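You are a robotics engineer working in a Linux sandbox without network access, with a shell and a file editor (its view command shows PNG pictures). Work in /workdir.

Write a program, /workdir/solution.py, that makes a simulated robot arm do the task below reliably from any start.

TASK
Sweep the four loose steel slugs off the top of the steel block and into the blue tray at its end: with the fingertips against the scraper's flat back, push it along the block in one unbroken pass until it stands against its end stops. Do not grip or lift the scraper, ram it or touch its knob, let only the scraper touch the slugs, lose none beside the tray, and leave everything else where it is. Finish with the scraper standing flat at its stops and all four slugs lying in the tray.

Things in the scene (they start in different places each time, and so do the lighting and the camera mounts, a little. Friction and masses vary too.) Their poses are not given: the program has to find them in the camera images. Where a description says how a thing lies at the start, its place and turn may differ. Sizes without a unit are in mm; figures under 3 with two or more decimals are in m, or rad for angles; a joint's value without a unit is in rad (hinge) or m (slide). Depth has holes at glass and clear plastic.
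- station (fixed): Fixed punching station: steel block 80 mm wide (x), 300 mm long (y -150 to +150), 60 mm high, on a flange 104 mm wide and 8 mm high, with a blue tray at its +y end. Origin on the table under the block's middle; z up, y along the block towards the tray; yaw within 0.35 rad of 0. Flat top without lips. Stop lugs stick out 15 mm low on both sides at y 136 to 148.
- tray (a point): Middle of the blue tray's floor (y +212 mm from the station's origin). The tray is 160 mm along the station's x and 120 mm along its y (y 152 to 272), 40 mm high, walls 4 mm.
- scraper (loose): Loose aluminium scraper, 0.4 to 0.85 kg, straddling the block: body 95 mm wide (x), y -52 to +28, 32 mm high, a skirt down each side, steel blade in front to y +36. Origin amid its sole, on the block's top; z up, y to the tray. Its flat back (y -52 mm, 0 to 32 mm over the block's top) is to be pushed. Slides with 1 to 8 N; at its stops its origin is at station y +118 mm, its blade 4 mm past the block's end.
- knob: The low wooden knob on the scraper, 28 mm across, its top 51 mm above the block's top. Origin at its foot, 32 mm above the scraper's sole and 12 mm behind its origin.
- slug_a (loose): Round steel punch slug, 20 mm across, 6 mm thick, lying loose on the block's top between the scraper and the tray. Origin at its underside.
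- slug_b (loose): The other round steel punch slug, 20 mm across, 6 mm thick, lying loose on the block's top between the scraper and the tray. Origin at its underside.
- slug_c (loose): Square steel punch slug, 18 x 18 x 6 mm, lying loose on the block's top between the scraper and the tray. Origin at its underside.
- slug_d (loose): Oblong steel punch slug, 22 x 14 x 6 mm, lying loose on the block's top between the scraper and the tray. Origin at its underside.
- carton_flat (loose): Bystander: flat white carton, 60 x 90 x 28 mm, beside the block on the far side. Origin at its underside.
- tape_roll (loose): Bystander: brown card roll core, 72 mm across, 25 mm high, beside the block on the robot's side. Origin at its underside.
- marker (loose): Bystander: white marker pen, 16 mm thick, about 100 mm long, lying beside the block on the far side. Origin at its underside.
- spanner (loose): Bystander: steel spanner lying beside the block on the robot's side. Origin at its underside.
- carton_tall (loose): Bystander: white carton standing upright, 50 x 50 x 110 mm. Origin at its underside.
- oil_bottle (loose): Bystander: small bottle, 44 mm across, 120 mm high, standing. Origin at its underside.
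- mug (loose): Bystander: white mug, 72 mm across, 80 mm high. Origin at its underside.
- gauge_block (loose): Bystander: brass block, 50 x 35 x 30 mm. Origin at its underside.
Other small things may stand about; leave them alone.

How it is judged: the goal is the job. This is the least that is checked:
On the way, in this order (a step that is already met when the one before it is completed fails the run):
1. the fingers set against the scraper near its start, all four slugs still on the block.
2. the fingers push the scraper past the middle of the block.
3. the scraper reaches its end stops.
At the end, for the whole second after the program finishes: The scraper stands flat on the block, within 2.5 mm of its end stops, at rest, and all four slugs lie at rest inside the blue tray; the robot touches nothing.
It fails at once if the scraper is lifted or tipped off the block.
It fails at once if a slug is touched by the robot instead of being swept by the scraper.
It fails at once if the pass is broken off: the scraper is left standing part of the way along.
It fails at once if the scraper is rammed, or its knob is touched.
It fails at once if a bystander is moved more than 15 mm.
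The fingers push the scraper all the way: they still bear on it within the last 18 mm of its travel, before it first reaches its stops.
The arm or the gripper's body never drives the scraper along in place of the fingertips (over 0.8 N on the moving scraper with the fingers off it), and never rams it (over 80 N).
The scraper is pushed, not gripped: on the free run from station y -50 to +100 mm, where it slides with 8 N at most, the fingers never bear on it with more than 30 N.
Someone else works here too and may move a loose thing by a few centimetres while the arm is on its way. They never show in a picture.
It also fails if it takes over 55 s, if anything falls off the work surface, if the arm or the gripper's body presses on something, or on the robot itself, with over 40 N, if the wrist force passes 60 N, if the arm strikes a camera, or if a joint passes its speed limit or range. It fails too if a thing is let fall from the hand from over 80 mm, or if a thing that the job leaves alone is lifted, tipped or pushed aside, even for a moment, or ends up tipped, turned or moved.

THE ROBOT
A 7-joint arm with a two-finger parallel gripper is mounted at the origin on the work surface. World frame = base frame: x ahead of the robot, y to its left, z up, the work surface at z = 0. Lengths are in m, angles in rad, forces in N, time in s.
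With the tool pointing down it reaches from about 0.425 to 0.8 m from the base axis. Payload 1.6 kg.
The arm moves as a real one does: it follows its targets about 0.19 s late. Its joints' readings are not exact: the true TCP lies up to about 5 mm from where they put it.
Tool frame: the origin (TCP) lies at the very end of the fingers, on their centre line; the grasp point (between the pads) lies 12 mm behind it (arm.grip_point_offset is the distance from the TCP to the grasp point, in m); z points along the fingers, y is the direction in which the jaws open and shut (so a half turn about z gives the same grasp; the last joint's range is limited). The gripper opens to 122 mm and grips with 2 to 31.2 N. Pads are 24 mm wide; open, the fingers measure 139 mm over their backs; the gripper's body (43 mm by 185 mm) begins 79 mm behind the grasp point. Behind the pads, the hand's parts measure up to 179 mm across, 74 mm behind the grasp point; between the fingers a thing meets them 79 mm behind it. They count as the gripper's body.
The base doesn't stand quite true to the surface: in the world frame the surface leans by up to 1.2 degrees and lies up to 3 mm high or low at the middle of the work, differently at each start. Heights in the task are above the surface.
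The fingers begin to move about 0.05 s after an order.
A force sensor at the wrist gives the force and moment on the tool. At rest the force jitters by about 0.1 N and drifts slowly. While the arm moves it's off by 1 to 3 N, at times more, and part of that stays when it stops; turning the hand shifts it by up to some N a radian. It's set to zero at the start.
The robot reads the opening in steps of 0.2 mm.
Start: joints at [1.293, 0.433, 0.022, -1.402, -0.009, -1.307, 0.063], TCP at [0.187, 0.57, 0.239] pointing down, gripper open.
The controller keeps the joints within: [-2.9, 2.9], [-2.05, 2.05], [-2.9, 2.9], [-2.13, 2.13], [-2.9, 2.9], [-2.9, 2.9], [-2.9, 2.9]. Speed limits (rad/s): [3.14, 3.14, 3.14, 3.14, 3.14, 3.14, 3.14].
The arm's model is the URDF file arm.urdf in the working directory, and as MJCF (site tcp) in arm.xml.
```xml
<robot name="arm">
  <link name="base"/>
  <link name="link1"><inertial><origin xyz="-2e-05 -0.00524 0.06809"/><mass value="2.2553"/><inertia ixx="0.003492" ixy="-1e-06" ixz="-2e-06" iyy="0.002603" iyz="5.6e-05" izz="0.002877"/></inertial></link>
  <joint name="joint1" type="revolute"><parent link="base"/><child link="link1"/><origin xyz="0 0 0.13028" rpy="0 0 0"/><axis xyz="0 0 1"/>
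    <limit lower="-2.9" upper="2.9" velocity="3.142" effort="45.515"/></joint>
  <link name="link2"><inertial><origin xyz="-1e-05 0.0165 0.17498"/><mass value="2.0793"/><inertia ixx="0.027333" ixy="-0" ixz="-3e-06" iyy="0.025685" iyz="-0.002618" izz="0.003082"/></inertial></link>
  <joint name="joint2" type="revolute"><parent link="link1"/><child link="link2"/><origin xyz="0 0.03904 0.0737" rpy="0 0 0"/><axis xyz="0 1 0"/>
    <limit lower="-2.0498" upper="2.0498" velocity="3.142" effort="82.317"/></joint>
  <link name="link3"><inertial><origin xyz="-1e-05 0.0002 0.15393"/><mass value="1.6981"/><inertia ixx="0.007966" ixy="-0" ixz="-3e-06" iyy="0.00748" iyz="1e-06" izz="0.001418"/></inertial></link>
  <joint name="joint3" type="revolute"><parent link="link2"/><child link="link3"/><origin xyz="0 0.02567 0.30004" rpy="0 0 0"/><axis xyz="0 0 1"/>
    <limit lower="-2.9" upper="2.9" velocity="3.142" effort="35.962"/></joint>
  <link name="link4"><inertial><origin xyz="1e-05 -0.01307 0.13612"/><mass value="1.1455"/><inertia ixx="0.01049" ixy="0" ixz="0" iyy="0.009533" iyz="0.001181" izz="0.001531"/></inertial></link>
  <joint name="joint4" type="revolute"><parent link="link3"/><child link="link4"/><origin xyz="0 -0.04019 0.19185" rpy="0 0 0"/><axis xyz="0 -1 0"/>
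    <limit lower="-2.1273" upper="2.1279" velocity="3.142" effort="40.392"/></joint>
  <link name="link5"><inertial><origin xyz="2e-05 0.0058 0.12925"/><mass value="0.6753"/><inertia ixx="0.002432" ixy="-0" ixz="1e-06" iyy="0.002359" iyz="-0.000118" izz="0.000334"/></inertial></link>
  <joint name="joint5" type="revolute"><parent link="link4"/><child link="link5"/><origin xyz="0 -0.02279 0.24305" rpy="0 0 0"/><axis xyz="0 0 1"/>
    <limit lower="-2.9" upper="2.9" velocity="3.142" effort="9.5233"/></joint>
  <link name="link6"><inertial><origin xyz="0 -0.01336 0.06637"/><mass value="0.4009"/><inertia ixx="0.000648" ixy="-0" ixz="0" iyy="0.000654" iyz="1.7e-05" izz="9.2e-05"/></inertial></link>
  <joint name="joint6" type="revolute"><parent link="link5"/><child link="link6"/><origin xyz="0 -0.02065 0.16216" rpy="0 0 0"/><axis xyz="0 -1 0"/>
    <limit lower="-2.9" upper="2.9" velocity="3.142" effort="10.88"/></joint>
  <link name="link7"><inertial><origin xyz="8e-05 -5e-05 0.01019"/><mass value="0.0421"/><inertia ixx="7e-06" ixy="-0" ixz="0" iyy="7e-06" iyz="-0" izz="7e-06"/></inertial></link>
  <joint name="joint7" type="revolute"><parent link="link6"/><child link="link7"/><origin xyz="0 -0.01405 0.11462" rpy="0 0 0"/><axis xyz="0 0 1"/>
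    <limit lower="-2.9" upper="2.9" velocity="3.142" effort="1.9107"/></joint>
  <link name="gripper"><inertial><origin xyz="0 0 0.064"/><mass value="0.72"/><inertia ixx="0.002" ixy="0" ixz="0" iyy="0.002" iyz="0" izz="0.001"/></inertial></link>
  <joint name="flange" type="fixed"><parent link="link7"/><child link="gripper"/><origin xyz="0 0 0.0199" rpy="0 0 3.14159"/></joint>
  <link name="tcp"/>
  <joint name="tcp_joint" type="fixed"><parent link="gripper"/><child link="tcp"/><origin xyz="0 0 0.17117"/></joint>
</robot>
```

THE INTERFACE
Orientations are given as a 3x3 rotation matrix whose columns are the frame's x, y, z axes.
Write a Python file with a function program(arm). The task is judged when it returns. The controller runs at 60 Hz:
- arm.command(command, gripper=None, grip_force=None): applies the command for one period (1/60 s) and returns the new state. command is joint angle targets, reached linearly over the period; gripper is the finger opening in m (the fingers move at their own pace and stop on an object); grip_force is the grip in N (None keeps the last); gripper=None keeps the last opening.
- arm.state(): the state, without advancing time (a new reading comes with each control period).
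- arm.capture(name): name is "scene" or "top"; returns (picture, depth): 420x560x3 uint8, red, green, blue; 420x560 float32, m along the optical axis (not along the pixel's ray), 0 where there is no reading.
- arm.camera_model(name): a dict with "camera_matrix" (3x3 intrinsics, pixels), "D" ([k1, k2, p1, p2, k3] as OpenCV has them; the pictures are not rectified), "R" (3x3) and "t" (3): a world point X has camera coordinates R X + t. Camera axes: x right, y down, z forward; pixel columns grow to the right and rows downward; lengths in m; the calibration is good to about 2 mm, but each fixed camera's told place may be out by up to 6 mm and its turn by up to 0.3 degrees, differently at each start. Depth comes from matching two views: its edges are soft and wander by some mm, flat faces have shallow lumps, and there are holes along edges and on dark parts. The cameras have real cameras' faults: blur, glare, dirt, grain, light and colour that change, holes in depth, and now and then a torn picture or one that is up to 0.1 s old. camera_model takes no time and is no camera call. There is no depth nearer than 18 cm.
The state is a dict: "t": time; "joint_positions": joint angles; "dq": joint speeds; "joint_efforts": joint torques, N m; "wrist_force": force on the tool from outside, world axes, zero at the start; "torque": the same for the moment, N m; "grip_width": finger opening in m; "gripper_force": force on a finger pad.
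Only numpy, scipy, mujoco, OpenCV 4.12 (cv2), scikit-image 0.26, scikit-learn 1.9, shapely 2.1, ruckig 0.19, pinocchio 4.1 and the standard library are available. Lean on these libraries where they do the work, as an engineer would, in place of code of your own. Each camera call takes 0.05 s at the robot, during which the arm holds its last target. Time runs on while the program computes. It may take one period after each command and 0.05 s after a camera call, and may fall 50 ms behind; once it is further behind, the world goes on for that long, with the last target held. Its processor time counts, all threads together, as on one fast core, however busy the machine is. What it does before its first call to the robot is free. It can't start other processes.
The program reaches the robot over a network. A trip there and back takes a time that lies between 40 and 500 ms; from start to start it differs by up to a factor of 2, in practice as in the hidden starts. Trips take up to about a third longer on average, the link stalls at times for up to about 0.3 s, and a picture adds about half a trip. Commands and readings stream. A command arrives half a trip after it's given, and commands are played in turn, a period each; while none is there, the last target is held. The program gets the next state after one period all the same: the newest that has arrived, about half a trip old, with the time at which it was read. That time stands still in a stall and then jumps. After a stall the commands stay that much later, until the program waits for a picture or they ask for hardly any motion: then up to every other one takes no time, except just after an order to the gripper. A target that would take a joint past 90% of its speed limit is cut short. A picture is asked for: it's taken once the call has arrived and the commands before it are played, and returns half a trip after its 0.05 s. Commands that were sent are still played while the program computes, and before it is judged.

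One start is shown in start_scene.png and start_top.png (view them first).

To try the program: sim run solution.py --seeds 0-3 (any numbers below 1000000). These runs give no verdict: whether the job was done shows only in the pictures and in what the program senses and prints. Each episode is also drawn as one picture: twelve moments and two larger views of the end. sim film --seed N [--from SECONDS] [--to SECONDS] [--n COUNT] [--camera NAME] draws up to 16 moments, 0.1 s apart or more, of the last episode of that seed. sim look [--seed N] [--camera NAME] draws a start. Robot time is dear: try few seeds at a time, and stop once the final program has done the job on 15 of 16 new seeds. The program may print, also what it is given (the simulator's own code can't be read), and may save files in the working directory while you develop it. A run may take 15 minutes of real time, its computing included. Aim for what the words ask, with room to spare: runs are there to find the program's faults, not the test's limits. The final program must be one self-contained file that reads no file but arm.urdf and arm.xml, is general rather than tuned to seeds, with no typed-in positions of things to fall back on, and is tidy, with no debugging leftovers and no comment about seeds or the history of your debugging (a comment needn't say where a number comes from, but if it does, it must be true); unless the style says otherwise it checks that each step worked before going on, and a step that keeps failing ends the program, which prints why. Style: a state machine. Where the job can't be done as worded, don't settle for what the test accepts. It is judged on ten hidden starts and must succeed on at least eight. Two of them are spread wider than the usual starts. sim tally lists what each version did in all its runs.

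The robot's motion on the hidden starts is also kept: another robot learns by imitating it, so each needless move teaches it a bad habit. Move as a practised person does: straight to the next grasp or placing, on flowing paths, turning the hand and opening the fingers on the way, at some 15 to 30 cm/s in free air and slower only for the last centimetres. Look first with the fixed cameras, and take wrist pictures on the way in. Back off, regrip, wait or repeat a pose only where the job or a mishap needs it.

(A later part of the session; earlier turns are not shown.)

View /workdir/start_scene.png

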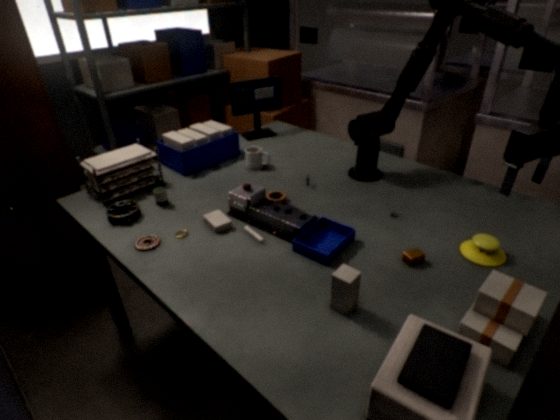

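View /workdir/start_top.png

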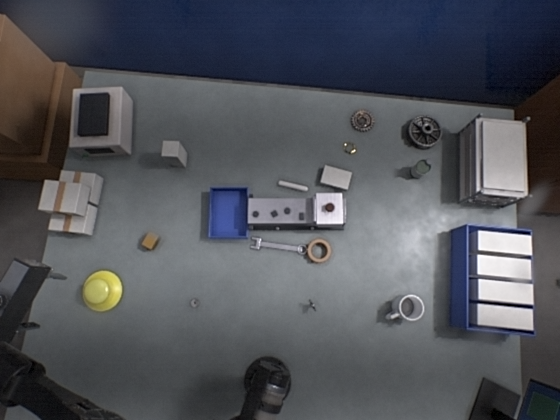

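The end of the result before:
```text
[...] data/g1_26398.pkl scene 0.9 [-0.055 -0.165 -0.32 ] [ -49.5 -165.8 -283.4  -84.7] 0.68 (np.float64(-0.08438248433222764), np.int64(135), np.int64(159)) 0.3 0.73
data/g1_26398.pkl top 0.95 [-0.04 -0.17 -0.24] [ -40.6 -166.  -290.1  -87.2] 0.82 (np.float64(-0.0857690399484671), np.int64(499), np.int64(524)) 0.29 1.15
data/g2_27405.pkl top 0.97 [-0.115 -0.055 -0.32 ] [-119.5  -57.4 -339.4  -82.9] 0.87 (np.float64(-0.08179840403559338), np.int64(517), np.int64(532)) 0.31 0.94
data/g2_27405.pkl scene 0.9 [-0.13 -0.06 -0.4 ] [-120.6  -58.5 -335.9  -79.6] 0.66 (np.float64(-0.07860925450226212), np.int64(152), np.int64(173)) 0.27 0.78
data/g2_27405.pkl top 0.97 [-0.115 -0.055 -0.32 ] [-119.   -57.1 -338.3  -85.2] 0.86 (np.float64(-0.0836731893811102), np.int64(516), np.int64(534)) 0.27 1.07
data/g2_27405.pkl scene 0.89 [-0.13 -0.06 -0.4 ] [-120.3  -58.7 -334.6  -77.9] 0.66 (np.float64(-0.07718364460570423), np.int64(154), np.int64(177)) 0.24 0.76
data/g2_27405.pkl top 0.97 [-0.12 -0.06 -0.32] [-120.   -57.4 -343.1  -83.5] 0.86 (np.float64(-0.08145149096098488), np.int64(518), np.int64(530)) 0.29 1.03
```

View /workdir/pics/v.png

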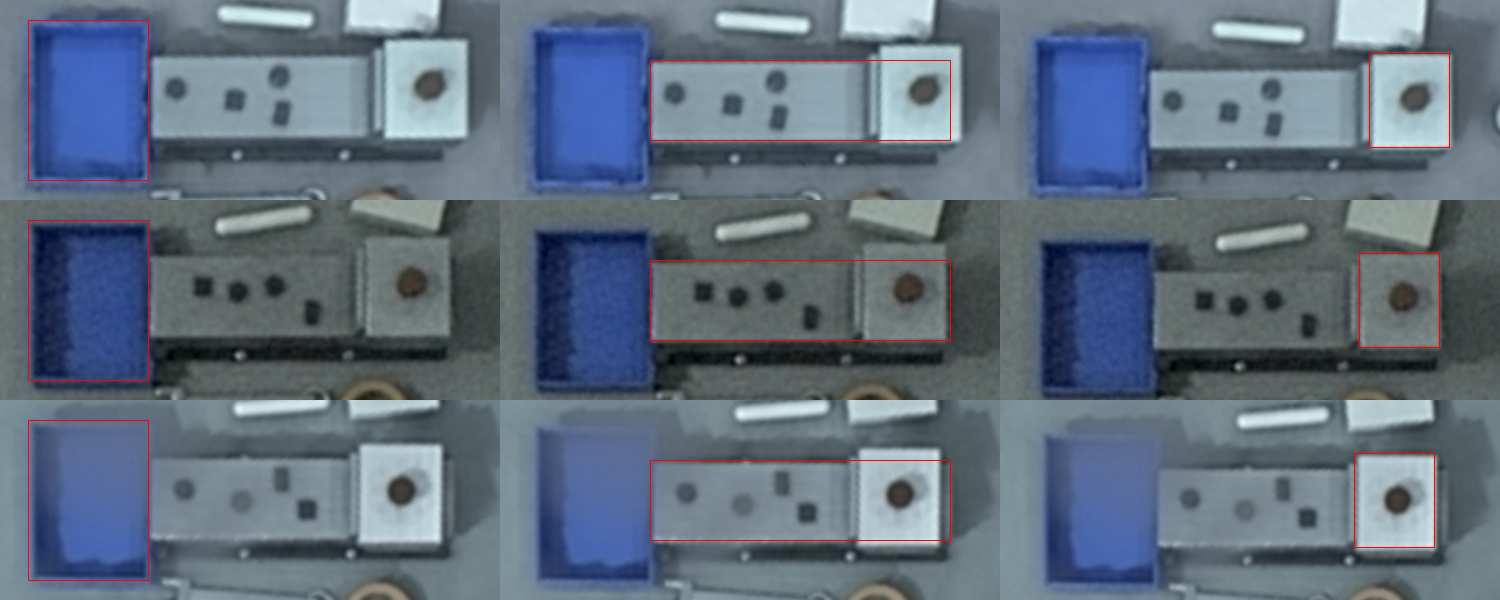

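```bash
cd /workdir; cat > solution.py <<'E'
"""Sweep the slugs into the tray by pushing the scraper along the block to its end stops.

States: SURVEY -> APPROACH -> AIM -> PUSH -> WITHDRAW -> INSPECT.
The top camera's depth gives the poses; the wrist force tells when the stops are reached.
"""
from collections import deque

import cv2
import mujoco
import numpy as np
from ruckig import InputParameter, Ruckig, Trajectory
from scipy.optimize import least_squares
from scipy.spatial.transform import Rotation

DT = 1 / 60

# Station and scraper, in the station's frame (m).
BLOCK_TOP = 0.060
SCRAPER_TOP = BLOCK_TOP + 0.032
KNOB_TOP = BLOCK_TOP + 0.051
SCRAPER_BACK = -0.052
STOP_Y = 0.118

# The middle of the arm's reach, where the work surface lies within 3 mm of z = 0.
WORK_MIDDLE = np.array([0.58, 0.0])

# The hand.
JOINT_LIMITS = np.array([2.9, 2.05, 2.9, 2.127, 2.9, 2.9, 2.9]) - 0.03
FINGER_HALF_WIDTH = 0.012
OPENING = 0.024
LEAN = np.radians(7)
PUSH_HEIGHT = BLOCK_TOP + 0.013
HOVER_HEIGHT = KNOB_TOP + 0.020
STANDOFF = 0.030

# Speeds (m/s) and forces (N).
FREE_SPEED = 0.30
DESCENT_SPEED = 0.15
TOUCH_SPEED = 0.03
SWEEP_SPEED = 0.11
SEAT_SPEED = 0.015
POSE_MARGIN = 0.014
SEAT_FORCE = 6.0
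JAM_FORCE = 20.0

TRIES = 3


class Failure(Exception):
    """A step that can't be completed; its text says why."""


def turn_z(angle):
    c, s = np.cos(angle), np.sin(angle)
    return np.array([[c, -s, 0], [s, c, 0], [0, 0, 1]])


def smoothstep(x):
    x = np.clip(x, 0, 1)
    return x * x * (3 - 2 * x)


# ---------------------------------------------------------------- seeing

class Camera:
    """A fixed depth camera."""

    def __init__(self, arm, name):
        self.arm, self.name = arm, name
        model = arm.camera_model(name)
        self.K, self.D, self.R, self.t = (np.asarray(model[k], float) for k in ("camera_matrix", "D", "R", "t"))
        pixels = np.stack(np.meshgrid(np.arange(560.0), np.arange(420.0)), -1).reshape(-1, 1, 2)
        flat = cv2.undistortPoints(pixels, self.K, self.D).reshape(-1, 2)
        self.rays = np.c_[flat, np.ones(len(flat))] @ self.R
        self.origin = -self.R.T @ self.t

    def look(self):
        """A picture, and the world points seen in it that lie low over the work surface."""
        picture, depth = self.arm.capture(self.name)
        depth = depth.ravel()
        seen = (depth > 0) & (np.abs(self.origin[2] + self.rays[:, 2] * depth - 0.06) < 0.11)
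        return picture, self.origin + self.rays[seen] * depth[seen, None]


def fit_surface(points):
    """Axes and origin of the work surface as the camera sees it."""
    offset = points[::7] - np.r_[WORK_MIDDLE, 0]
    offset = offset[(np.abs(offset) < [0.27, 0.45, 0.04]).all(1)]
    design = np.c_[offset[:, :2], np.ones(len(offset))]
    inliers = np.ones(len(offset), bool)
    for tolerance in (0.02, 0.01, 0.007, 0.005, 0.005):
        if inliers.sum() < 500:
            raise Failure("the work surface isn't visible")
        plane = np.linalg.lstsq(design[inliers], offset[inliers, 2], rcond=None)[0]
        inliers = np.abs(offset[:, 2] - design @ plane) < tolerance
    axes = Rotation.from_rotvec([plane[1], -plane[0], 0]).as_matrix()
    return axes, np.r_[WORK_MIDDLE, plane[2]]


def model_height(x, y, scraper_y, blur=0.008):
    """Height of station and scraper at (x, y) in the station's frame, with edges `blur` wide."""
    x = np.abs(x)

    def inside(margin):
        return smoothstep(0.5 + margin / blur)

    def box(half_width, y0, y1):
        return inside(np.minimum(half_width - x, (y1 - y0) / 2 - np.abs(y - (y0 + y1) / 2)))

    tray = box(0.081, 0.151, 0.273)
    height = 0.040 * tray - 0.037 * box(0.075, 0.157, 0.267)
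    for cover, top in ((box(0.052, -0.150, 0.150), 0.008),
                       (box(0.040, -0.150, 0.150), BLOCK_TOP),
                       (box(0.055, 0.136, 0.148), BLOCK_TOP),
                       (box(0.0475, scraper_y + SCRAPER_BACK, scraper_y + 0.032), SCRAPER_TOP),
                       (inside(0.014 - np.hypot(x, y - scraper_y + 0.012)), KNOB_TOP)):
        height += cover * (top - height)
    return height


def relative_to(points, x, y, yaw):
    return (points - [x, y, 0]) @ turn_z(yaw)


def search_station(points):
    """Rough (x, y, yaw) of the station on the surface, by template matching on a height map."""
    cell, rows, columns = 0.008, 110, 150
    corner = -cell * np.array([rows, columns]) / 2
    index = np.round((points[:, :2] - corner) / cell).astype(int)
    on_map = (index >= 0).all(1) & (index < [rows, columns]).all(1)
    index = index[on_map] @ [columns, 1]
    count, total = (cv2.GaussianBlur(np.bincount(index, weights, rows * columns)
                                     .reshape(rows, columns).astype(np.float32), (0, 0), 0.5)
                    for weights in (None, np.clip(points[on_map, 2], 0, 0.12)))
    heights = total / (count + 1e-3)

    anchor = np.array([22, 22])
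    grid = np.zeros((45, 61, 3))
    grid[..., :2] = (np.moveaxis(np.indices(grid.shape[:2]), 0, -1) - anchor) * cell
    best_score, best_pose = -np.inf, None
    for yaw in np.linspace(-0.56, 0.56, 15):
        local = grid @ turn_z(yaw)
        template = model_height(local[..., 0], local[..., 1], -0.09, 0.014).astype(np.float32)
        scores = cv2.matchTemplate(heights, template, cv2.TM_CCOEFF_NORMED)
        peak = np.unravel_index(np.argmax(scores), scores.shape)
        if scores[peak] > best_score:
            best_score, best_pose = scores[peak], np.r_[corner + (anchor + peak) * cell, yaw]
    if best_score < 0.6:
        raise Failure("nothing in the picture has the station's shape")
    return best_pose


def refine_station(points, pose):
    """Fit the height model to the points round the rough pose; returns (x, y, yaw)."""
    local = relative_to(points, *pose)
    half_width = np.where(local[:, 1] > 0.13, 0.1, 0.065)
    keep = (np.abs(local[:, 0]) < half_width) & (np.abs(local[:, 1] - 0.05) < 0.24) & (local[:, 2] < 0.125)
    near = points[keep]

    def misfit(p, sample, blur):
        x, y, z = relative_to(sample, *p[:3]).T
        return model_height(x, y, p[3], blur) - z

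    p = np.r_[pose, search_scraper(scraper_lane(local))]
    for sample, blur in ((near[::5], 0.016), (near[::2], 0.008)):
        fit = least_squares(misfit, p, args=(sample, blur), loss="soft_l1", f_scale=0.006,
                            x_scale=[1, 1, 5, 1], ftol=1e-3, max_nfev=12)
        p = fit.x
    if np.mean(np.abs(fit.fun) < 0.009) < 0.7:
        raise Failure("the station's model doesn't fit the depth picture")
    return p[:3]


def scraper_lane(local):
    """The points along the block's top, without those too high to be the scraper's."""
    x, y, z = local.T
    return local[(np.abs(x) < 0.034) & (y > -0.21) & (y < 0.19) & (z < KNOB_TOP + 0.006)]


def search_scraper(lane):
    x, y, z = lane[::4].T
    return min(np.arange(-0.14, 0.13, 0.006),
               key=lambda at: np.minimum(np.abs(model_height(x, y, at) - z), 0.025).sum())


def find_scraper(local):
    """Station y of the scraper's origin, from points in the station's frame."""
    lane = scraper_lane(local)
    x, y, z = lane.T
    candidates = search_scraper(lane) + np.arange(-0.006, 0.0061, 0.001)
    at = min(candidates, key=lambda at: np.hypot(model_height(x, y, at) - z, 0.004).sum())
    flat = np.abs(model_height(x, y, at) - z)[np.abs(y - at + 0.012) < 0.034] < 0.009
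    if flat.sum() < 120 or flat.mean() < 0.7:
        raise Failure("the scraper isn't seen standing flat on the block")
    return at


class Station:
    """The station's frame, found in one depth picture."""

    def __init__(self, points):
        surface_axes, surface_origin = fit_surface(points)
        on_surface = (points[(np.abs(points[:, :2] - WORK_MIDDLE) < [0.45, 0.6]).all(1)] - surface_origin) @ surface_axes
        x, y, yaw = refine_station(on_surface, search_station(on_surface))
        self.axes = surface_axes @ turn_z(yaw)
        self.seen_origin = surface_origin + surface_axes @ [x, y, 0]
        # The camera's height error is larger than the surface's, so most of the offset seen is the camera's.
        self.origin = self.seen_origin - [0, 0, 0.85 * surface_origin[2]]

    def from_camera(self, points):
        return (points - self.seen_origin) @ self.axes

    def from_world(self, point):
        return (point - self.origin) @ self.axes

    def to_world(self, point):
        return self.origin + self.axes @ point


# ---------------------------------------------------------------- moving

class Hand:
    """Streams tool poses to the arm."""

    def __init__(self, arm, model):
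        self.arm, self.model, self.data = arm, model, mujoco.MjData(model)
        self.site = model.site("tcp").id
        self.state = arm.state()
        self.joints = np.array(self.state["joint_positions"])
        self.position, self.rotation = self.pose_at(self.joints)

    def pose_at(self, joints):
        self.data.qpos[:] = joints
        mujoco.mj_kinematics(self.model, self.data)
        return self.data.site_xpos[self.site].copy(), self.data.site_xmat[self.site].reshape(3, 3).copy()

    def measured_position(self):
        return self.pose_at(self.state["joint_positions"])[0]

    def solve(self, position, rotation, joints):
        """Joints for a pose, from nearby ones. At a joint's limit the turn gives way, not the position."""
        weights = np.array([1, 1, 1, 0.03, 0.03, 0.03])
        jacobian = np.zeros((6, 7))
        for _ in range(3):
            at, turned = self.pose_at(joints)
            mujoco.mj_comPos(self.model, self.data)
            mujoco.mj_jacSite(self.model, self.data, jacobian[:3], jacobian[3:], self.site)
            error = weights * np.r_[position - at, Rotation.from_matrix(rotation @ turned.T).as_rotvec()]
            free = np.arange(7) != 2  # joint 3 is held, which keeps the elbow up
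            for _ in range(2):
                step = np.zeros(7)
                step[free] = np.linalg.lstsq(weights[:, None] * jacobian[:, free], error, rcond=1e-4)[0]
                blocked = (np.abs(joints) >= JOINT_LIMITS) & (step * joints > 0)
                if not blocked.any():
                    break
                free &= ~blocked
            joints = np.clip(joints + step, -JOINT_LIMITS, JOINT_LIMITS)
        return joints

    def step(self, position, rotation=None, opening=None):
        """Command one period."""
        self.position = position
        if rotation is not None:
            self.rotation = rotation
        self.joints = self.solve(self.position, self.rotation, self.joints)
        self.state = self.arm.command(self.joints, gripper=opening)

    def settle(self, tolerance=0.012, timeout=1.5):
        """Hold the target until the arm has nearly stopped."""
        for _ in range(int(timeout / DT)):
            if np.linalg.norm(self.measured_position() - self.position) < tolerance:
                return
            self.step(self.position)
        raise Failure("the arm doesn't reach its target")


def timed_points(points, speed, acceleration=0.7):
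    """(share of the way, point) for each period of a rest-to-rest move along a dense polyline."""
    along = np.r_[0, np.cumsum(np.linalg.norm(np.diff(points, axis=0), axis=1))]
    move = InputParameter(1)
    move.current_position, move.target_position = [0.0], [along[-1]]
    move.max_velocity, move.max_acceleration, move.max_jerk = [speed], [acceleration], [4.0]
    trajectory = Trajectory(1)
    Ruckig(1).calculate(move, trajectory)
    for t in np.arange(DT, trajectory.duration + DT, DT):
        s = trajectory.at_time(min(t, trajectory.duration))[0][0]
        yield s / along[-1], np.array([np.interp(s, along, column) for column in points.T])


def bezier(*controls):
    u = np.linspace(0, 1, 120)[:, None]
    points = [np.asarray(p, float) for p in controls]
    while len(points) > 1:
        points = [(1 - u) * a + u * b for a, b in zip(points, points[1:])]
    return points[0]


def swing(start, end):
    """A path round the arm's base that keeps its height at first and sinks towards its end."""
    u = np.linspace(0, 1, 200)
    radius = np.interp(u, [0, 1], [np.hypot(*p[:2]) for p in (start, end)])
    bearing = np.interp(u, [0, 1], [np.arctan2(p[1], p[0]) for p in (start, end)])
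    return np.c_[radius * np.cos(bearing), radius * np.sin(bearing), start[2] + (end[2] - start[2]) * u ** 9]


# ---------------------------------------------------------------- the job

class Sweep:
    """The state machine: each state does its step, checks it and returns the next state."""

    def __init__(self, arm):
        model = mujoco.MjModel.from_xml_path("arm.xml")
        self.camera = Camera(arm, "top")
        self.hand = Hand(arm, model)
        self.station = None
        self.scraper_y = None

    def run(self):
        state = self.survey
        while state is not None:
            try:
                state = state()
            except Failure as failure:
                print(f"Stopped in {state.__name__.upper()}: {failure}.")
                return

    def observe(self, interpret):
        """interpret(picture, points), with a new picture if one can't be read."""
        for remaining in reversed(range(TRIES)):
            try:
                return interpret(*self.camera.look())
            except Failure:
                if not remaining:
                    raise

    def locate_scraper(self, _, points):
        return find_scraper(self.station.from_camera(points))

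    @staticmethod
    def touching(scraper_y):
        """Station y of the TCP when the fingertips touch the back of a scraper at scraper_y."""
        return scraper_y + SCRAPER_BACK - FINGER_HALF_WIDTH * np.cos(LEAN)

    def push_rotation(self):
        """Jaws across the block and fingertips leading, in the half turn that suits the last joint."""
        down = np.array([[0, 1, 0], [1, 0, 0], [0, 0, -1.0]])
        leaning = self.station.axes @ Rotation.from_euler("x", LEAN).as_matrix() @ down
        bearing = np.arctan2(*self.hand.position[1::-1])
        carried = turn_z(np.arctan2(*self.station.origin[1::-1]) - bearing) @ self.hand.rotation
        options = [leaning, leaning @ turn_z(np.pi)]
        return max(options, key=lambda option: option[:, 1] @ (carried[:, 1] + self.hand.rotation[:, 1]))

    def survey(self):
        def interpret(picture, points):
            self.station = Station(points)
            return self.locate_scraper(picture, points)

        self.scraper_y = self.observe(interpret)
        return self.approach

    def approach(self):
        hand = self.hand
        hover = self.station.to_world([0, self.touching(self.scraper_y) - STANDOFF, HOVER_HEIGHT])
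        start = hand.rotation
        turn = Rotation.from_matrix(self.push_rotation() @ start.T).as_rotvec()
        for share, point in timed_points(swing(hand.position, hover), FREE_SPEED):
            hand.step(point, Rotation.from_rotvec(turn * smoothstep(share / 0.9)).as_matrix() @ start, OPENING)
        return self.aim

    def aim(self):
        self.scraper_y = self.observe(self.locate_scraper)
        return self.push

    def push(self):
        hand, station = self.hand, self.station
        touch, stop = self.touching(self.scraper_y), self.touching(STOP_Y)
        start = station.from_world(hand.position)
        behind = touch - STANDOFF
        descent = bezier(start, [0, behind, start[2] - 0.01], [0, behind, PUSH_HEIGHT],
                         [0, behind, PUSH_HEIGHT], [0, touch - POSE_MARGIN, PUSH_HEIGHT])
        path = np.r_[descent, [[0, stop + 0.03, PUSH_HEIGHT]]]
        along = np.r_[0, np.cumsum(np.linalg.norm(np.diff(path, axis=0), axis=1))]
        s_touch = along[-2] + POSE_MARGIN
        s_stop = s_touch + stop - touch
        s = speed = 0.0
        forces = deque(maxlen=3)
        sliding = []
        while s < along[-1]:
            def braking(to_speed, at):
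                return np.sqrt(to_speed ** 2 + 2 * 0.35 * max(at - s, 0))
            if s < s_touch + POSE_MARGIN:
                limit = min(DESCENT_SPEED, braking(TOUCH_SPEED, s_touch - POSE_MARGIN))
            else:
                limit = min(SWEEP_SPEED, braking(SEAT_SPEED, s_stop - POSE_MARGIN))
            speed = min(limit, speed + 0.4 * DT)
            s += speed * DT
            hand.step(station.to_world([np.interp(s, along, column) for column in path.T]))
            forces.append(-hand.state["wrist_force"] @ station.axes[:, 1])
            force = np.mean(forces)
            y = station.from_world(hand.measured_position())[1]
            if stop - 0.07 < y < stop - 0.02:
                sliding.append(force)
            if y > stop - 0.02 and force > np.median(sliding) + SEAT_FORCE:
                print("stop felt", y - stop, s - s_stop, force, np.median(sliding))
                return self.withdraw
            if np.linalg.norm(hand.state["wrist_force"]) > JAM_FORCE:
                print("jam", y, hand.state["wrist_force"])
                return self.withdraw
        return self.withdraw

    def withdraw(self):
        hand, station = self.hand, self.station
        start = station.from_world(hand.position)
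        path = bezier(start, start + [0, -0.03, 0], start + [0, -0.04, 0.02], start + [0, -0.07, 0.08])
        for _, point in timed_points(path, 0.2):
            hand.step(station.to_world(point))
        hand.settle()
        return self.inspect

    def inspect(self):
        print("scraper at", self.observe(self.locate_scraper))


def program(arm):
    Sweep(arm).run()
E
cat > dev/wrap.py <<'E'

_program = program
class _Log:
    def __init__(s, arm): s.arm=arm; s.rows=[]; s.shots=[]
    def state(s): return s.arm.state()
    def camera_model(s,n): return s.arm.camera_model(n)
    def command(s,q,gripper=None,grip_force=None):
        st=s.arm.command(q,gripper=gripper,grip_force=grip_force); s.rows.append((np.array(q),st)); return st
    def capture(s,n):
        p,d=s.arm.capture(n); s.shots.append((n,p,d,len(s.rows))); return p,d
def program(arm):
    import pickle,time
    a=_Log(arm); j=Sweep(a)
    try: j.run()
    finally:
        a.capture('scene')
        pickle.dump(dict(rows=a.rows,shots=a.shots,cam={n:arm.camera_model(n) for n in('top','scene')},st=j.station.__dict__),open('/workdir/data/r%d.pkl'%int(time.time()*10),'wb'))
E
cat > dev/offline.py <<'E'
import sys; sys.path.insert(0,'.')
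from solution import *
import pickle,glob,time
class Fake:
    def __init__(s,o): s.o=o; s.q=o['state']['joint_positions']; s.Q=[]
    def camera_model(s,n): return s.o['cam'][n]
    def capture(s,n): return s.o['shots'][0][1:3]
    def state(s): return dict(joint_positions=s.q,wrist_force=np.zeros(3),t=len(s.Q)/60,grip_width=.024)
    def command(s,q,gripper=None): s.q=q; s.Q.append(q); return s.state()
for f in sorted(glob.glob('data/g*.pkl')):
    o=pickle.load(open(f,'rb')); a=Fake(o); t=time.process_time(); j=Sweep(a); t0=time.process_time(); j.survey(); t1=time.process_time(); j.aim();t2=time.process_time()
    print(t0-t,t1-t0,t2-t1,j.station.origin,j.station.axes[:,1],j.scraper_y)
    j.run(); Q=np.array(a.Q); print(len(Q)/60,(time.process_time()-t2)/len(Q),Q.min(0).round(2),Q.max(0).round(2),(abs(np.diff(Q,axis=0)).max(0)*60).round(2))
E
python3 dev/offline.py
```

```text
0.05170528699999988 0.38604780100000013 0.08289999899999989 [ 0.56598253 -0.13449717 -0.00165657] [-0.15352283  0.98812748  0.00590095] -0.09599999999999997
scraper at -0.09599999999999997
11.95 0.0017383147364016735 [-0.5   0.44  0.03 -1.69 -0.01 -1.41 -2.24] [ 1.3   0.76  0.03 -1.16  0.13 -0.97  0.06] [0.5  0.14 0.   0.3  0.07 0.43 0.72]
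0.11556920399999981 0.2530814189999999 0.08028065700000031 [ 0.53927354 -0.16541381 -0.00225481] [0.28622538 0.95803239 0.01577906] -0.08699999999999997
scraper at -0.08699999999999997
11.85 0.0016438645105485228 [-0.64  0.4   0.03 -1.71 -0.   -1.3  -1.97] [ 1.29  0.6   0.03 -1.41  0.16 -0.9   0.06] [0.54 0.2  0.   0.19 0.08 0.4  0.58]
0.09671915300000045 0.24066470199999923 0.06603928900000078 [ 0.46049805 -0.05728716  0.0006893 ] [0.33329961 0.94278007 0.0087818 ] -0.08199999999999996
scraper at -0.08199999999999996
11.25 0.0017267878414814807 [-0.54  0.23  0.03 -2.   -0.   -1.3  -1.85] [ 1.3   0.44  0.03 -1.41  0.17 -0.78  0.06] [0.63 0.28 0.   0.27 0.09 0.44 0.66]
```

```bash
cd /workdir; cat solution.py dev/wrap.py > dev/logged.py; sim run dev/logged.py --seeds 0-1; ls data pics
cat > dev/plot.py <<'E'
import sys; sys.path.insert(0,'.')
from solution import *
import pickle,glob
m=mujoco.MjModel.from_xml_path('arm.xml'); d=mujoco.MjData(m)
def fk(q): d.qpos[:]=q; mujoco.mj_kinematics(m,d); return d.site_xpos[0].copy()
def load(f):
    o=pickle.load(open(f,'rb')); A,O=o['st']['axes'],o['st']['origin']
    C=np.array([(fk(q)-O)@A for q,s in o['rows']])*1e3; M=np.array([(fk(s['joint_positions'])-O)@A for q,s in o['rows']])*1e3
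    F=np.array([s['wrist_force']@A for q,s in o['rows']]); T=np.array([s['t'] for q,s in o['rows']])
    return o,C,M,F,T
if __name__=='__main__':
  for f in sorted(glob.glob('data/r*.pkl'))[-int(sys.argv[1]):]:
    o,C,M,F,T=load(f); print(f,[s[3] for s in o['shots']])
    for i in range(o['shots'][1][3]-30,len(T),int(sys.argv[2])): print(i,'%.2f'%T[i],C[i].round(1),M[i].round(1),F[i].round(1))
E
python3 dev/plot.py 2 6
```

```text
seed 0: ran (12.45 s)
  peaks (forces smoothed over 0.04 s; joint_speed as a share of its limit): {'wrist_N': 11.36, 'joint_speed': 0.21}
  printed:
    stop felt 0.001043785419523248 0.01259239778755189 6.40409248808076 0.14018840127188611
    scraper at 0.11600000000000021
seed 1: ran (12.55 s)
  peaks (forces smoothed over 0.04 s; joint_speed as a share of its limit): {'wrist_N': 9.3, 'joint_speed': 0.23}
  printed:
    stop felt -0.0061185818955237226 0.005511780905826602 6.374722946209573 0.3446897116797093
    scraper at 0.12100000000000022
seed 0 drawn, picture: /workdir/pics/film_5_0.png
seed 1 drawn, picture: /workdir/pics/film_5_1.png
2 run
data:
g0_25493.pkl
g1_26398.pkl
g2_27405.pkl
r17992246806.pkl
r17992246809.pkl

pics:
film_5_0.png
film_5_1.png
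look_1.png
v.png
data/r17992246806.pkl [0, 265, 628, 628]
235 4.08 [  23.4 -150.5  161.1] [ 54.1 -82.1 190.9] [0.4 1.3 1.4]
241 4.17 [  13.2 -168.3  148.8] [  43.7 -109.1  182. ] [0.9 0.2 1.9]
247 4.28 [   6.  -180.4  139.3] [  32.2 -135.6  171.7] [2.5 0.4 1.6]
253 4.38 [   1.7 -187.3  133.4] [  18.  -160.5  159.2] [ 1.3 -0.9  3.8]
259 4.47 [ 1.000e-01 -1.897e+02  1.312e+02] [   8.5 -176.4  148.2] [0.4 0.  1.9]
265 4.78 [   0.  -189.9  130.9] [   0.9 -188.8  132.6] [0.7 0.4 1.7]
271 4.88 [  -0.  -190.6  128. ] [   0.9 -188.9  131.9] [1.  0.6 1.8]
277 4.97 [   0.  -191.3  121. ] [   0.8 -189.2  131.5] [0.5 0.1 1.9]
283 5.08 [   0. -192.  110.] [   1.1 -189.3  129.9] [0.3 0.8 1.8]
289 5.17 [   0.  -192.1   95.5] [   0.9 -190.2  125.3] [ 0.4 -0.1  2.1]
295 5.28 [  -0.  -190.7   81.8] [   0.6 -191.2  117.1] [ 1.  -0.2  1.4]
301 5.38 [  -0.  -185.1   73.8] [   0.3 -191.8  105.2] [0.1 0.  0. ]
307 5.47 [   0.  -178.5   73. ] [  -0.3 -191.5   91.7] [0.6 0.2 1.3]
313 5.58 [   0.  -175.1   73. ] [  -2.  -189.8   80.7] [1.6 0.1 0.9]
319 5.67 [   0.  -172.1   73. ] [  -2.1 -185.3   75.1] [1.  0.3 1.4]
325 5.78 [  -0.  -169.1   73. ] [  -1.6 -179.1   70.3] [0.3 1.2 1. ]
331 5.88 [  -0.  -166.1   73. ] [  -1.3 -174.9   67.6] [0.5 0.2 1.1]
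337 5.97 [   0.  -163.1   73. ] [  -1.2 -171.5   67.8] [-0.3  0.4  1.1]
343 6.08 [  -0.  -160.1   73. ] [  -0.7 -169.1   69.7] [ 1.  -1.3  1.3]
349 6.17 [  -0.  -157.1   73. ] [  -1.8 -168.2   71. ] [ 0.1 -0.9  0.5]
355 6.28 [  -0.  -154.1   73. ] [  -1.7 -164.6   71.8] [ 0.2 -0.6  0.9]
361 6.38 [  -0.  -151.1   73. ] [  -0.9 -160.6   72.5] [-0.1  0.   0.3]
367 6.47 [  -0. -148.   73.] [  -0.6 -157.4   72.9] [ 1.  -1.  -0.1]
373 6.58 [  -0. -142.   73.] [  -0.4 -154.    73. ] [-0.  -0.2  0.9]
379 6.67 [  -0.  -132.1   73. ] [  -0.2 -150.8   73.1] [ 0.3 -1.2  0.4]
385 6.78 [   0.  -121.1   73. ] [  -0.4 -146.6   73.1] [ 0.2 -0.9  0. ]
391 6.88 [   0.  -110.1   73. ] [  -0.5 -139.2   73. ] [ 1.4 -1.2  0.4]
397 6.97 [  0.  -99.1  73. ] [  -0.2 -129.    73. ] [-0.4  0.   0.7]
403 7.08 [ -0.  -88.1  73. ] [ 1.000e-01 -1.183e+02  7.330e+01] [ 0.7 -0.4  1.8]
409 7.17 [ -0.  -77.1  73. ] [   0.3 -107.3   73.3] [-0.2  0.2 -0.2]
415 7.28 [ -0.  -66.1  73. ] [  0.4 -96.1  73.3] [ 0.7 -2.1 -0.4]
421 7.38 [  0.  -55.1  73. ] [  0.4 -85.4  73.3] [-0.4 -1.   0.5]
427 7.47 [  0.  -44.1  73. ] [  0.3 -74.4  73.2] [ 0.8 -0.9  1.9]
433 7.58 [  0.  -33.1  73. ] [  0.3 -63.4  73.2] [ 0.1 -0.9  0.1]
439 7.67 [  0.  -22.1  73. ] [  0.2 -52.6  73.2] [ 0.7 -2.5  0.2]
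445 7.78 [ -0.  -11.1  73. ] [  0.2 -41.5  73.2] [ 0.4 -1.5  1.3]
451 7.88 [-0.  -0.1 73. ] [  0.2 -30.6  73.2] [ 0.6 -0.3 -0.1]
457 7.97 [-0.  10.9 73. ] [  0.2 -19.6  73.2] [ 1.  -0.4  1. ]
463 8.07 [ 0.  21.9 73. ] [ 0.2 -8.6 73.2] [-0.7  0.1  0.8]
469 8.18 [-0.  31.7 73. ] [ 0.2  2.4 73.2] [ 0.4 -0.9  0.4]
475 8.28 [-0. 38. 73.] [ 0.2 13.4 73.2] [-0.2 -0.4  0.5]
481 8.38 [ 0.  40.6 73. ] [ 0.2 24.1 73.2] [ 0.4 -0.6  2.1]
487 8.47 [ 0.  42.1 73. ] [ 0.5 32.4 73.5] [ 1.1 -0.3 -0.3]
493 8.57 [-0.  43.6 73. ] [ 0.5 37.5 73.6] [ 1.  -0.5  1. ]
499 8.68 [ 0.  45.1 73. ] [ 0.4 39.9 73.6] [ 0.4 -0.9  1.1]
505 8.78 [ 0.  46.6 73. ] [ 0.3 41.6 73.5] [ 0.7 -1.1  1.5]
511 8.88 [-0.  48.1 73. ] [ 0.2 43.3 73.4] [ 0.5 -1.2  2.1]
517 8.97 [ 0.  49.6 73. ] [ 0.2 44.8 73.4] [ 0.1 -1.2  1.9]
523 9.07 [-0.  51.1 73. ] [ 0.1 46.4 73.4] [ 0.4 -1.3  2.3]
529 9.18 [ 0.  52.6 73. ] [ 0.3 47.6 73.4] [ 1.  -2.1  2.3]
535 9.28 [ 0.  54.1 73. ] [ 0.3 47.6 73.4] [ 1.8 -1.9  1.9]
541 9.38 [-0.  55.6 73. ] [ 0.  47.6 73.5] [ 2.1 -3.1  1.6]
547 9.47 [ 0.  57.1 73. ] [-0.4 47.7 73.5] [ 2.4 -4.2  1.5]
553 9.57 [-0.  58.6 73. ] [-0.5 47.9 73.5] [ 2.7 -5.7  1.5]
559 9.68 [ 0.  59.6 73. ] [-0.5 48.  73.6] [ 3.  -6.9  1.1]
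565 9.78 [-0. 58. 73.] [-0.5 48.1 73.8] [ 2.5 -8.   1.6]
571 9.88 [-0.  51.3 73.6] [-0.6 48.2 74. ] [ 2.6 -8.7  1.7]
577 9.97 [ 0.  38.5 78. ] [-0.6 48.2 74. ] [ 2.5 -8.5  1.4]
583 10.07 [-0.  24.7 90.4] [-0.7 48.1 74.1] [ 3.9 -7.   0.8]
589 10.18 [ -0.   13.6 107. ] [-3.  48.1 75.7] [ 1.2 -1.1  0.3]
595 10.28 [ -0.    4.1 124.3] [-1.3 46.8 82. ] [1.  0.5 1.7]
601 10.38 [ -0.   -3.6 139.4] [ 1.7 38.3 93.2] [1.6 0.9 1.3]
607 10.47 [ -0.   -8.4 148.9] [  1.8  26.4 108.1] [ 1.7 -0.7  1. ]
613 10.57 [ -0.  -10.2 152.6] [  1.3  14.3 123.7] [0.7 0.8 0.5]
619 10.68 [ -0.  -10.4 153. ] [ -0.2   3.6 136.4] [-0.8 -0.7  1.8]
625 10.78 [  0.  -10.4 153. ] [  1.8   1.  145. ] [0.6 2.5 1.5]
data/r17992246809.pkl [0, 231, 612, 612]
201 3.54 [  11.3 -137.   166.2] [ 24.3 -57.9 202. ] [ 1.3 -0.  -0.7]
207 3.64 [   6.5 -155.1  151.7] [ 21.6 -86.  194.3] [-1.1 -0.6 -0. ]
213 3.74 [   2.9 -167.   140.5] [  17.5 -112.3  182.3] [ 0.3 -1.   1.6]
219 3.84 [   0.8 -173.5  133.6] [  12.5 -136.   168.5] [1.3 1.  2.5]
225 3.94 [ 1.000e-01 -1.757e+02  1.312e+02] [   7.4 -157.   155.3] [-0.8  0.8 -0.1]
231 4.28 [   0.  -175.9  130.9] [   1.2 -173.1  133.1] [0.3 0.1 1.6]
237 4.38 [  -0.  -175.9  127.9] [   1.5 -170.2  132. ] [-0.1  1.6  1.5]
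243 4.48 [   0.  -175.9  120.9] [   1.  -172.5  131.5] [-0.1  0.6  1.5]
249 4.58 [  -0.  -175.8  109.9] [   0.9 -173.2  130.2] [0.4 0.3 1.9]
255 4.68 [  -0.  -175.4   95.4] [   1.  -173.1  126.4] [ 0.1 -0.8  2.7]
261 4.78 [  -0.  -173.8   81.7] [   0.8 -174.3  119.9] [-0.2 -1.   2.3]
267 4.88 [   0.  -168.1   73.7] [   0.6 -174.7  108.1] [ 1.  -0.5  2.7]
273 4.98 [   0.  -161.5   73. ] [   0.2 -174.9   95. ] [1.4 0.6 2.4]
279 5.08 [  -0.  -158.1   73. ] [  -0.5 -174.2   83.3] [ 0.3 -0.2  0.3]
285 5.18 [  -0.  -155.1   73. ] [  -1.  -172.    76.9] [ 0.5 -1.   1. ]
291 5.28 [  -0.  -152.1   73. ] [  -0.6 -166.4   74.5] [1.  0.  1.3]
297 5.38 [  -0.  -149.1   73. ] [ 1.000e-01 -1.591e+02  7.360e+01] [-0.1  0.5  1.7]
303 5.48 [  -0.  -146.1   73. ] [   0.4 -152.7   72.9] [0.3 0.5 1.8]
309 5.58 [  -0.  -143.1   73. ] [  -0.  -151.6   72.4] [-0.  -0.3  2. ]
315 5.68 [  -0.  -140.1   73. ] [  -0.2 -148.5   71.9] [0.6 0.7 2.5]
321 5.78 [  -0.  -137.1   73. ] [  -0.2 -146.9   71.6] [ 0.4 -0.8  2.8]
327 5.88 [  -0.  -134.1   73. ] [  -0.4 -145.6   71.2] [ 0.6 -0.8  2.9]
333 5.98 [   0. -131.   73.] [  -0.9 -145.2   71.1] [ 0.7 -0.8  2. ]
339 6.08 [  -0. -125.   73.] [  -1.6 -141.6   71.2] [-0.2 -0.2  0.6]
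345 6.18 [  -0.  -115.1   73. ] [  -0.7 -135.4   71.9] [-0.  -0.4  2.2]
351 6.28 [   0.  -104.1   73. ] [  -0.3 -131.1   72.4] [-0.8 -1.1  1.1]
357 6.38 [ -0.  -93.1  73. ] [  -0.5 -125.9   72.7] [ 0.1 -1.3  1. ]
363 6.48 [  0.  -82.1  73. ] [  -0.4 -116.7   72.9] [-0.8 -1.8  0.9]
369 6.58 [ -0.  -71.1  73. ] [   0.  -104.3   73. ] [-0.5 -2.1  0.8]
375 6.68 [ -0.  -60.1  73. ] [  0.2 -91.8  73.1] [ 1.9 -0.1  1.9]
381 6.78 [  0.  -49.1  73. ] [  0.2 -81.5  73.1] [-0.2 -1.3  1. ]
387 6.88 [  0.  -38.1  73. ] [  0.3 -71.5  73.1] [ 0.8 -0.8  2.9]
393 6.98 [ -0.  -27.1  73. ] [  0.2 -60.   73.1] [ 0.3 -0.3  2.3]
399 7.08 [  0.  -16.1  73. ] [  0.1 -49.4  73.1] [ 0.4 -0.7  2.6]
405 7.18 [-0.  -5.1 73. ] [ -0.3 -38.3  73.1] [-0.6 -0.4  3.5]
411 7.28 [ 0.   5.9 73. ] [ -1.2 -27.5  73. ] [ 0.6 -0.9  2.3]
417 7.38 [-0.  16.9 73. ] [ -2.3 -16.6  73. ] [-0.1 -0.7  2.5]
423 7.48 [-0.  27.7 73. ] [-2.4 -5.3 73.7] [-0.   0.1  0.9]
429 7.58 [-0.  35.6 73. ] [-2.5  5.8 74.6] [ 0.9 -0.3  0.6]
435 7.68 [ 0.  39.9 73. ] [-1.4 17.  74.6] [-1.2 -1.1  2.3]
441 7.78 [-0.  41.4 73. ] [-0.4 27.1 74.4] [0.4 0.4 2.2]
447 7.88 [ 0.  42.9 73. ] [-0.2 34.5 73.8] [0.3 0.1 3. ]
453 7.98 [ 0.  44.4 73. ] [-0.5 39.2 73.3] [-0.4 -1.   2.3]
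459 8.08 [ 0.  45.9 73. ] [-0.4 41.4 73.2] [ 0.2 -0.4  2.8]
465 8.18 [-0.  47.4 73. ] [-0.2 42.3 73. ] [-0.  -0.9  2.8]
471 8.28 [-0.  48.9 73. ] [-0.1 44.  72.9] [ 0.2 -0.6  2.1]
477 8.38 [-0.  50.4 73. ] [-0.2 45.6 72.8] [-0.2 -1.   2.4]
483 8.48 [-0.  51.9 73. ] [-0.2 47.3 72.8] [-0.  -0.8  2.4]
489 8.58 [ 0.  53.4 73. ] [-0.2 48.9 72.8] [ 0.  -0.4  1.4]
495 8.68 [ 0.  54.9 73. ] [-0.2 50.5 72.8] [ 0.1 -0.9  1.3]
501 8.78 [ 0.  56.4 73. ] [-0.2 52.  72.8] [ 0.7 -0.2  1.4]
507 8.88 [ 0.  57.9 73. ] [-0.2 53.6 72.8] [-0.1 -0.7  1.1]
513 8.97 [ 0.  59.4 73. ] [-0.1 54.8 72.9] [ 0.5 -1.8  1.8]
519 9.08 [-0.  60.9 73. ] [ 0.  54.9 72.9] [-0.4 -2.1  1.6]
525 9.18 [ 0.  62.4 73. ] [ 0.1 54.9 72.9] [-0.4 -1.9  1.5]
531 9.28 [-0.  63.9 73. ] [ 0.1 54.9 72.9] [-0.5 -3.1  2. ]
537 9.38 [-0.  65.4 73. ] [ 0.1 55.1 72.8] [-0.6 -4.9  2.5]
543 9.48 [-0.  66.7 73. ] [ 0.1 55.1 72.8] [-0.9 -7.   3.5]
549 9.58 [ 0.  65.6 73. ] [ 0.1 55.2 72.8] [-1.1 -8.6  4.1]
555 9.68 [-0.  60.  73.4] [ 0.1 55.3 72.8] [ -1.3 -10.    4.9]
561 9.78 [ 0.  48.  76.7] [ 0.1 55.3 72.8] [ -1.5 -10.3   5. ]
567 9.88 [ 0.  33.9 87.9] [ 0.1 55.3 72.8] [-1.8 -9.6  4.7]
573 9.98 [  0.   22.4 104.1] [ 0.3 54.9 72.8] [-2.6 -2.1  2.1]
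579 10.08 [ -0.   12.7 121.5] [ 1.4 54.8 76.4] [ 1.3  1.  -0.2]
585 10.18 [ -0.    4.6 137.2] [-3.  45.1 87.5] [-0.9  2.3  1.2]
591 10.28 [ -0.   -0.7 147.8] [ -1.2  28.8 102.5] [-0.4 -1.   1.4]
597 10.38 [ -0.   -3.  152.3] [  0.2  18.  117.6] [ 0.5 -1.   1.3]
603 10.48 [  0.   -3.3 153. ] [-1.000e-01  1.200e+01  1.331e+02] [1.3 0.  2.3]
609 10.58 [  0.   -3.3 153. ] [ -0.7   7.3 143.3] [ 0.1 -0.1  2.8]
```

View /workdir/pics/film_5_0.png

View /workdir/pics/film_5_1.png

```bash
cd /workdir; cat > dev/ends.py <<'E'
import sys; sys.path.insert(0,'.')
from solution import *
import pickle,glob
def ortho(o,shot,z,xs,ys,res=.0006,gain=True):
    n,p,d,_=shot; c=o['cam'][n]
    X,Y=np.meshgrid(np.arange(xs,-xs,-res),np.arange(ys[1],ys[0],-res),indexing='ij')
    W=np.stack([X,Y,X*0+z],-1).reshape(-1,3)@o['st']['axes'].T+o['st']['seen_origin']
    uv=cv2.projectPoints(W,cv2.Rodrigues(c['R'])[0],c['t'],c['camera_matrix'],c['D'])[0].reshape(X.shape+(2,)).astype('f4')
    im=cv2.remap(p,uv,None,cv2.INTER_CUBIC)[...,::-1].astype('f4')
    return (np.clip(im/np.percentile(im,98),0,1)**.8*255).astype('u1')
if __name__=='__main__':
  rows=[]
  for f in sorted(glob.glob('data/r*.pkl'))[-int(sys.argv[1]):]:
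    o=pickle.load(open(f,'rb')); S=o['shots']; tops=[s for s in S if s[0]=='top']
    rows.append(np.hstack([ortho(o,S[1],.08,.11,(-.28,.2),.001),ortho(o,tops[-1],.005,.11,(0,.3),.001),ortho(o,S[-1],.005,.11,(0,.3),.001)]))
  cv2.imwrite('pics/v.png',np.vstack(rows))
E
python3 dev/ends.py 2
```

View /workdir/pics/v.png

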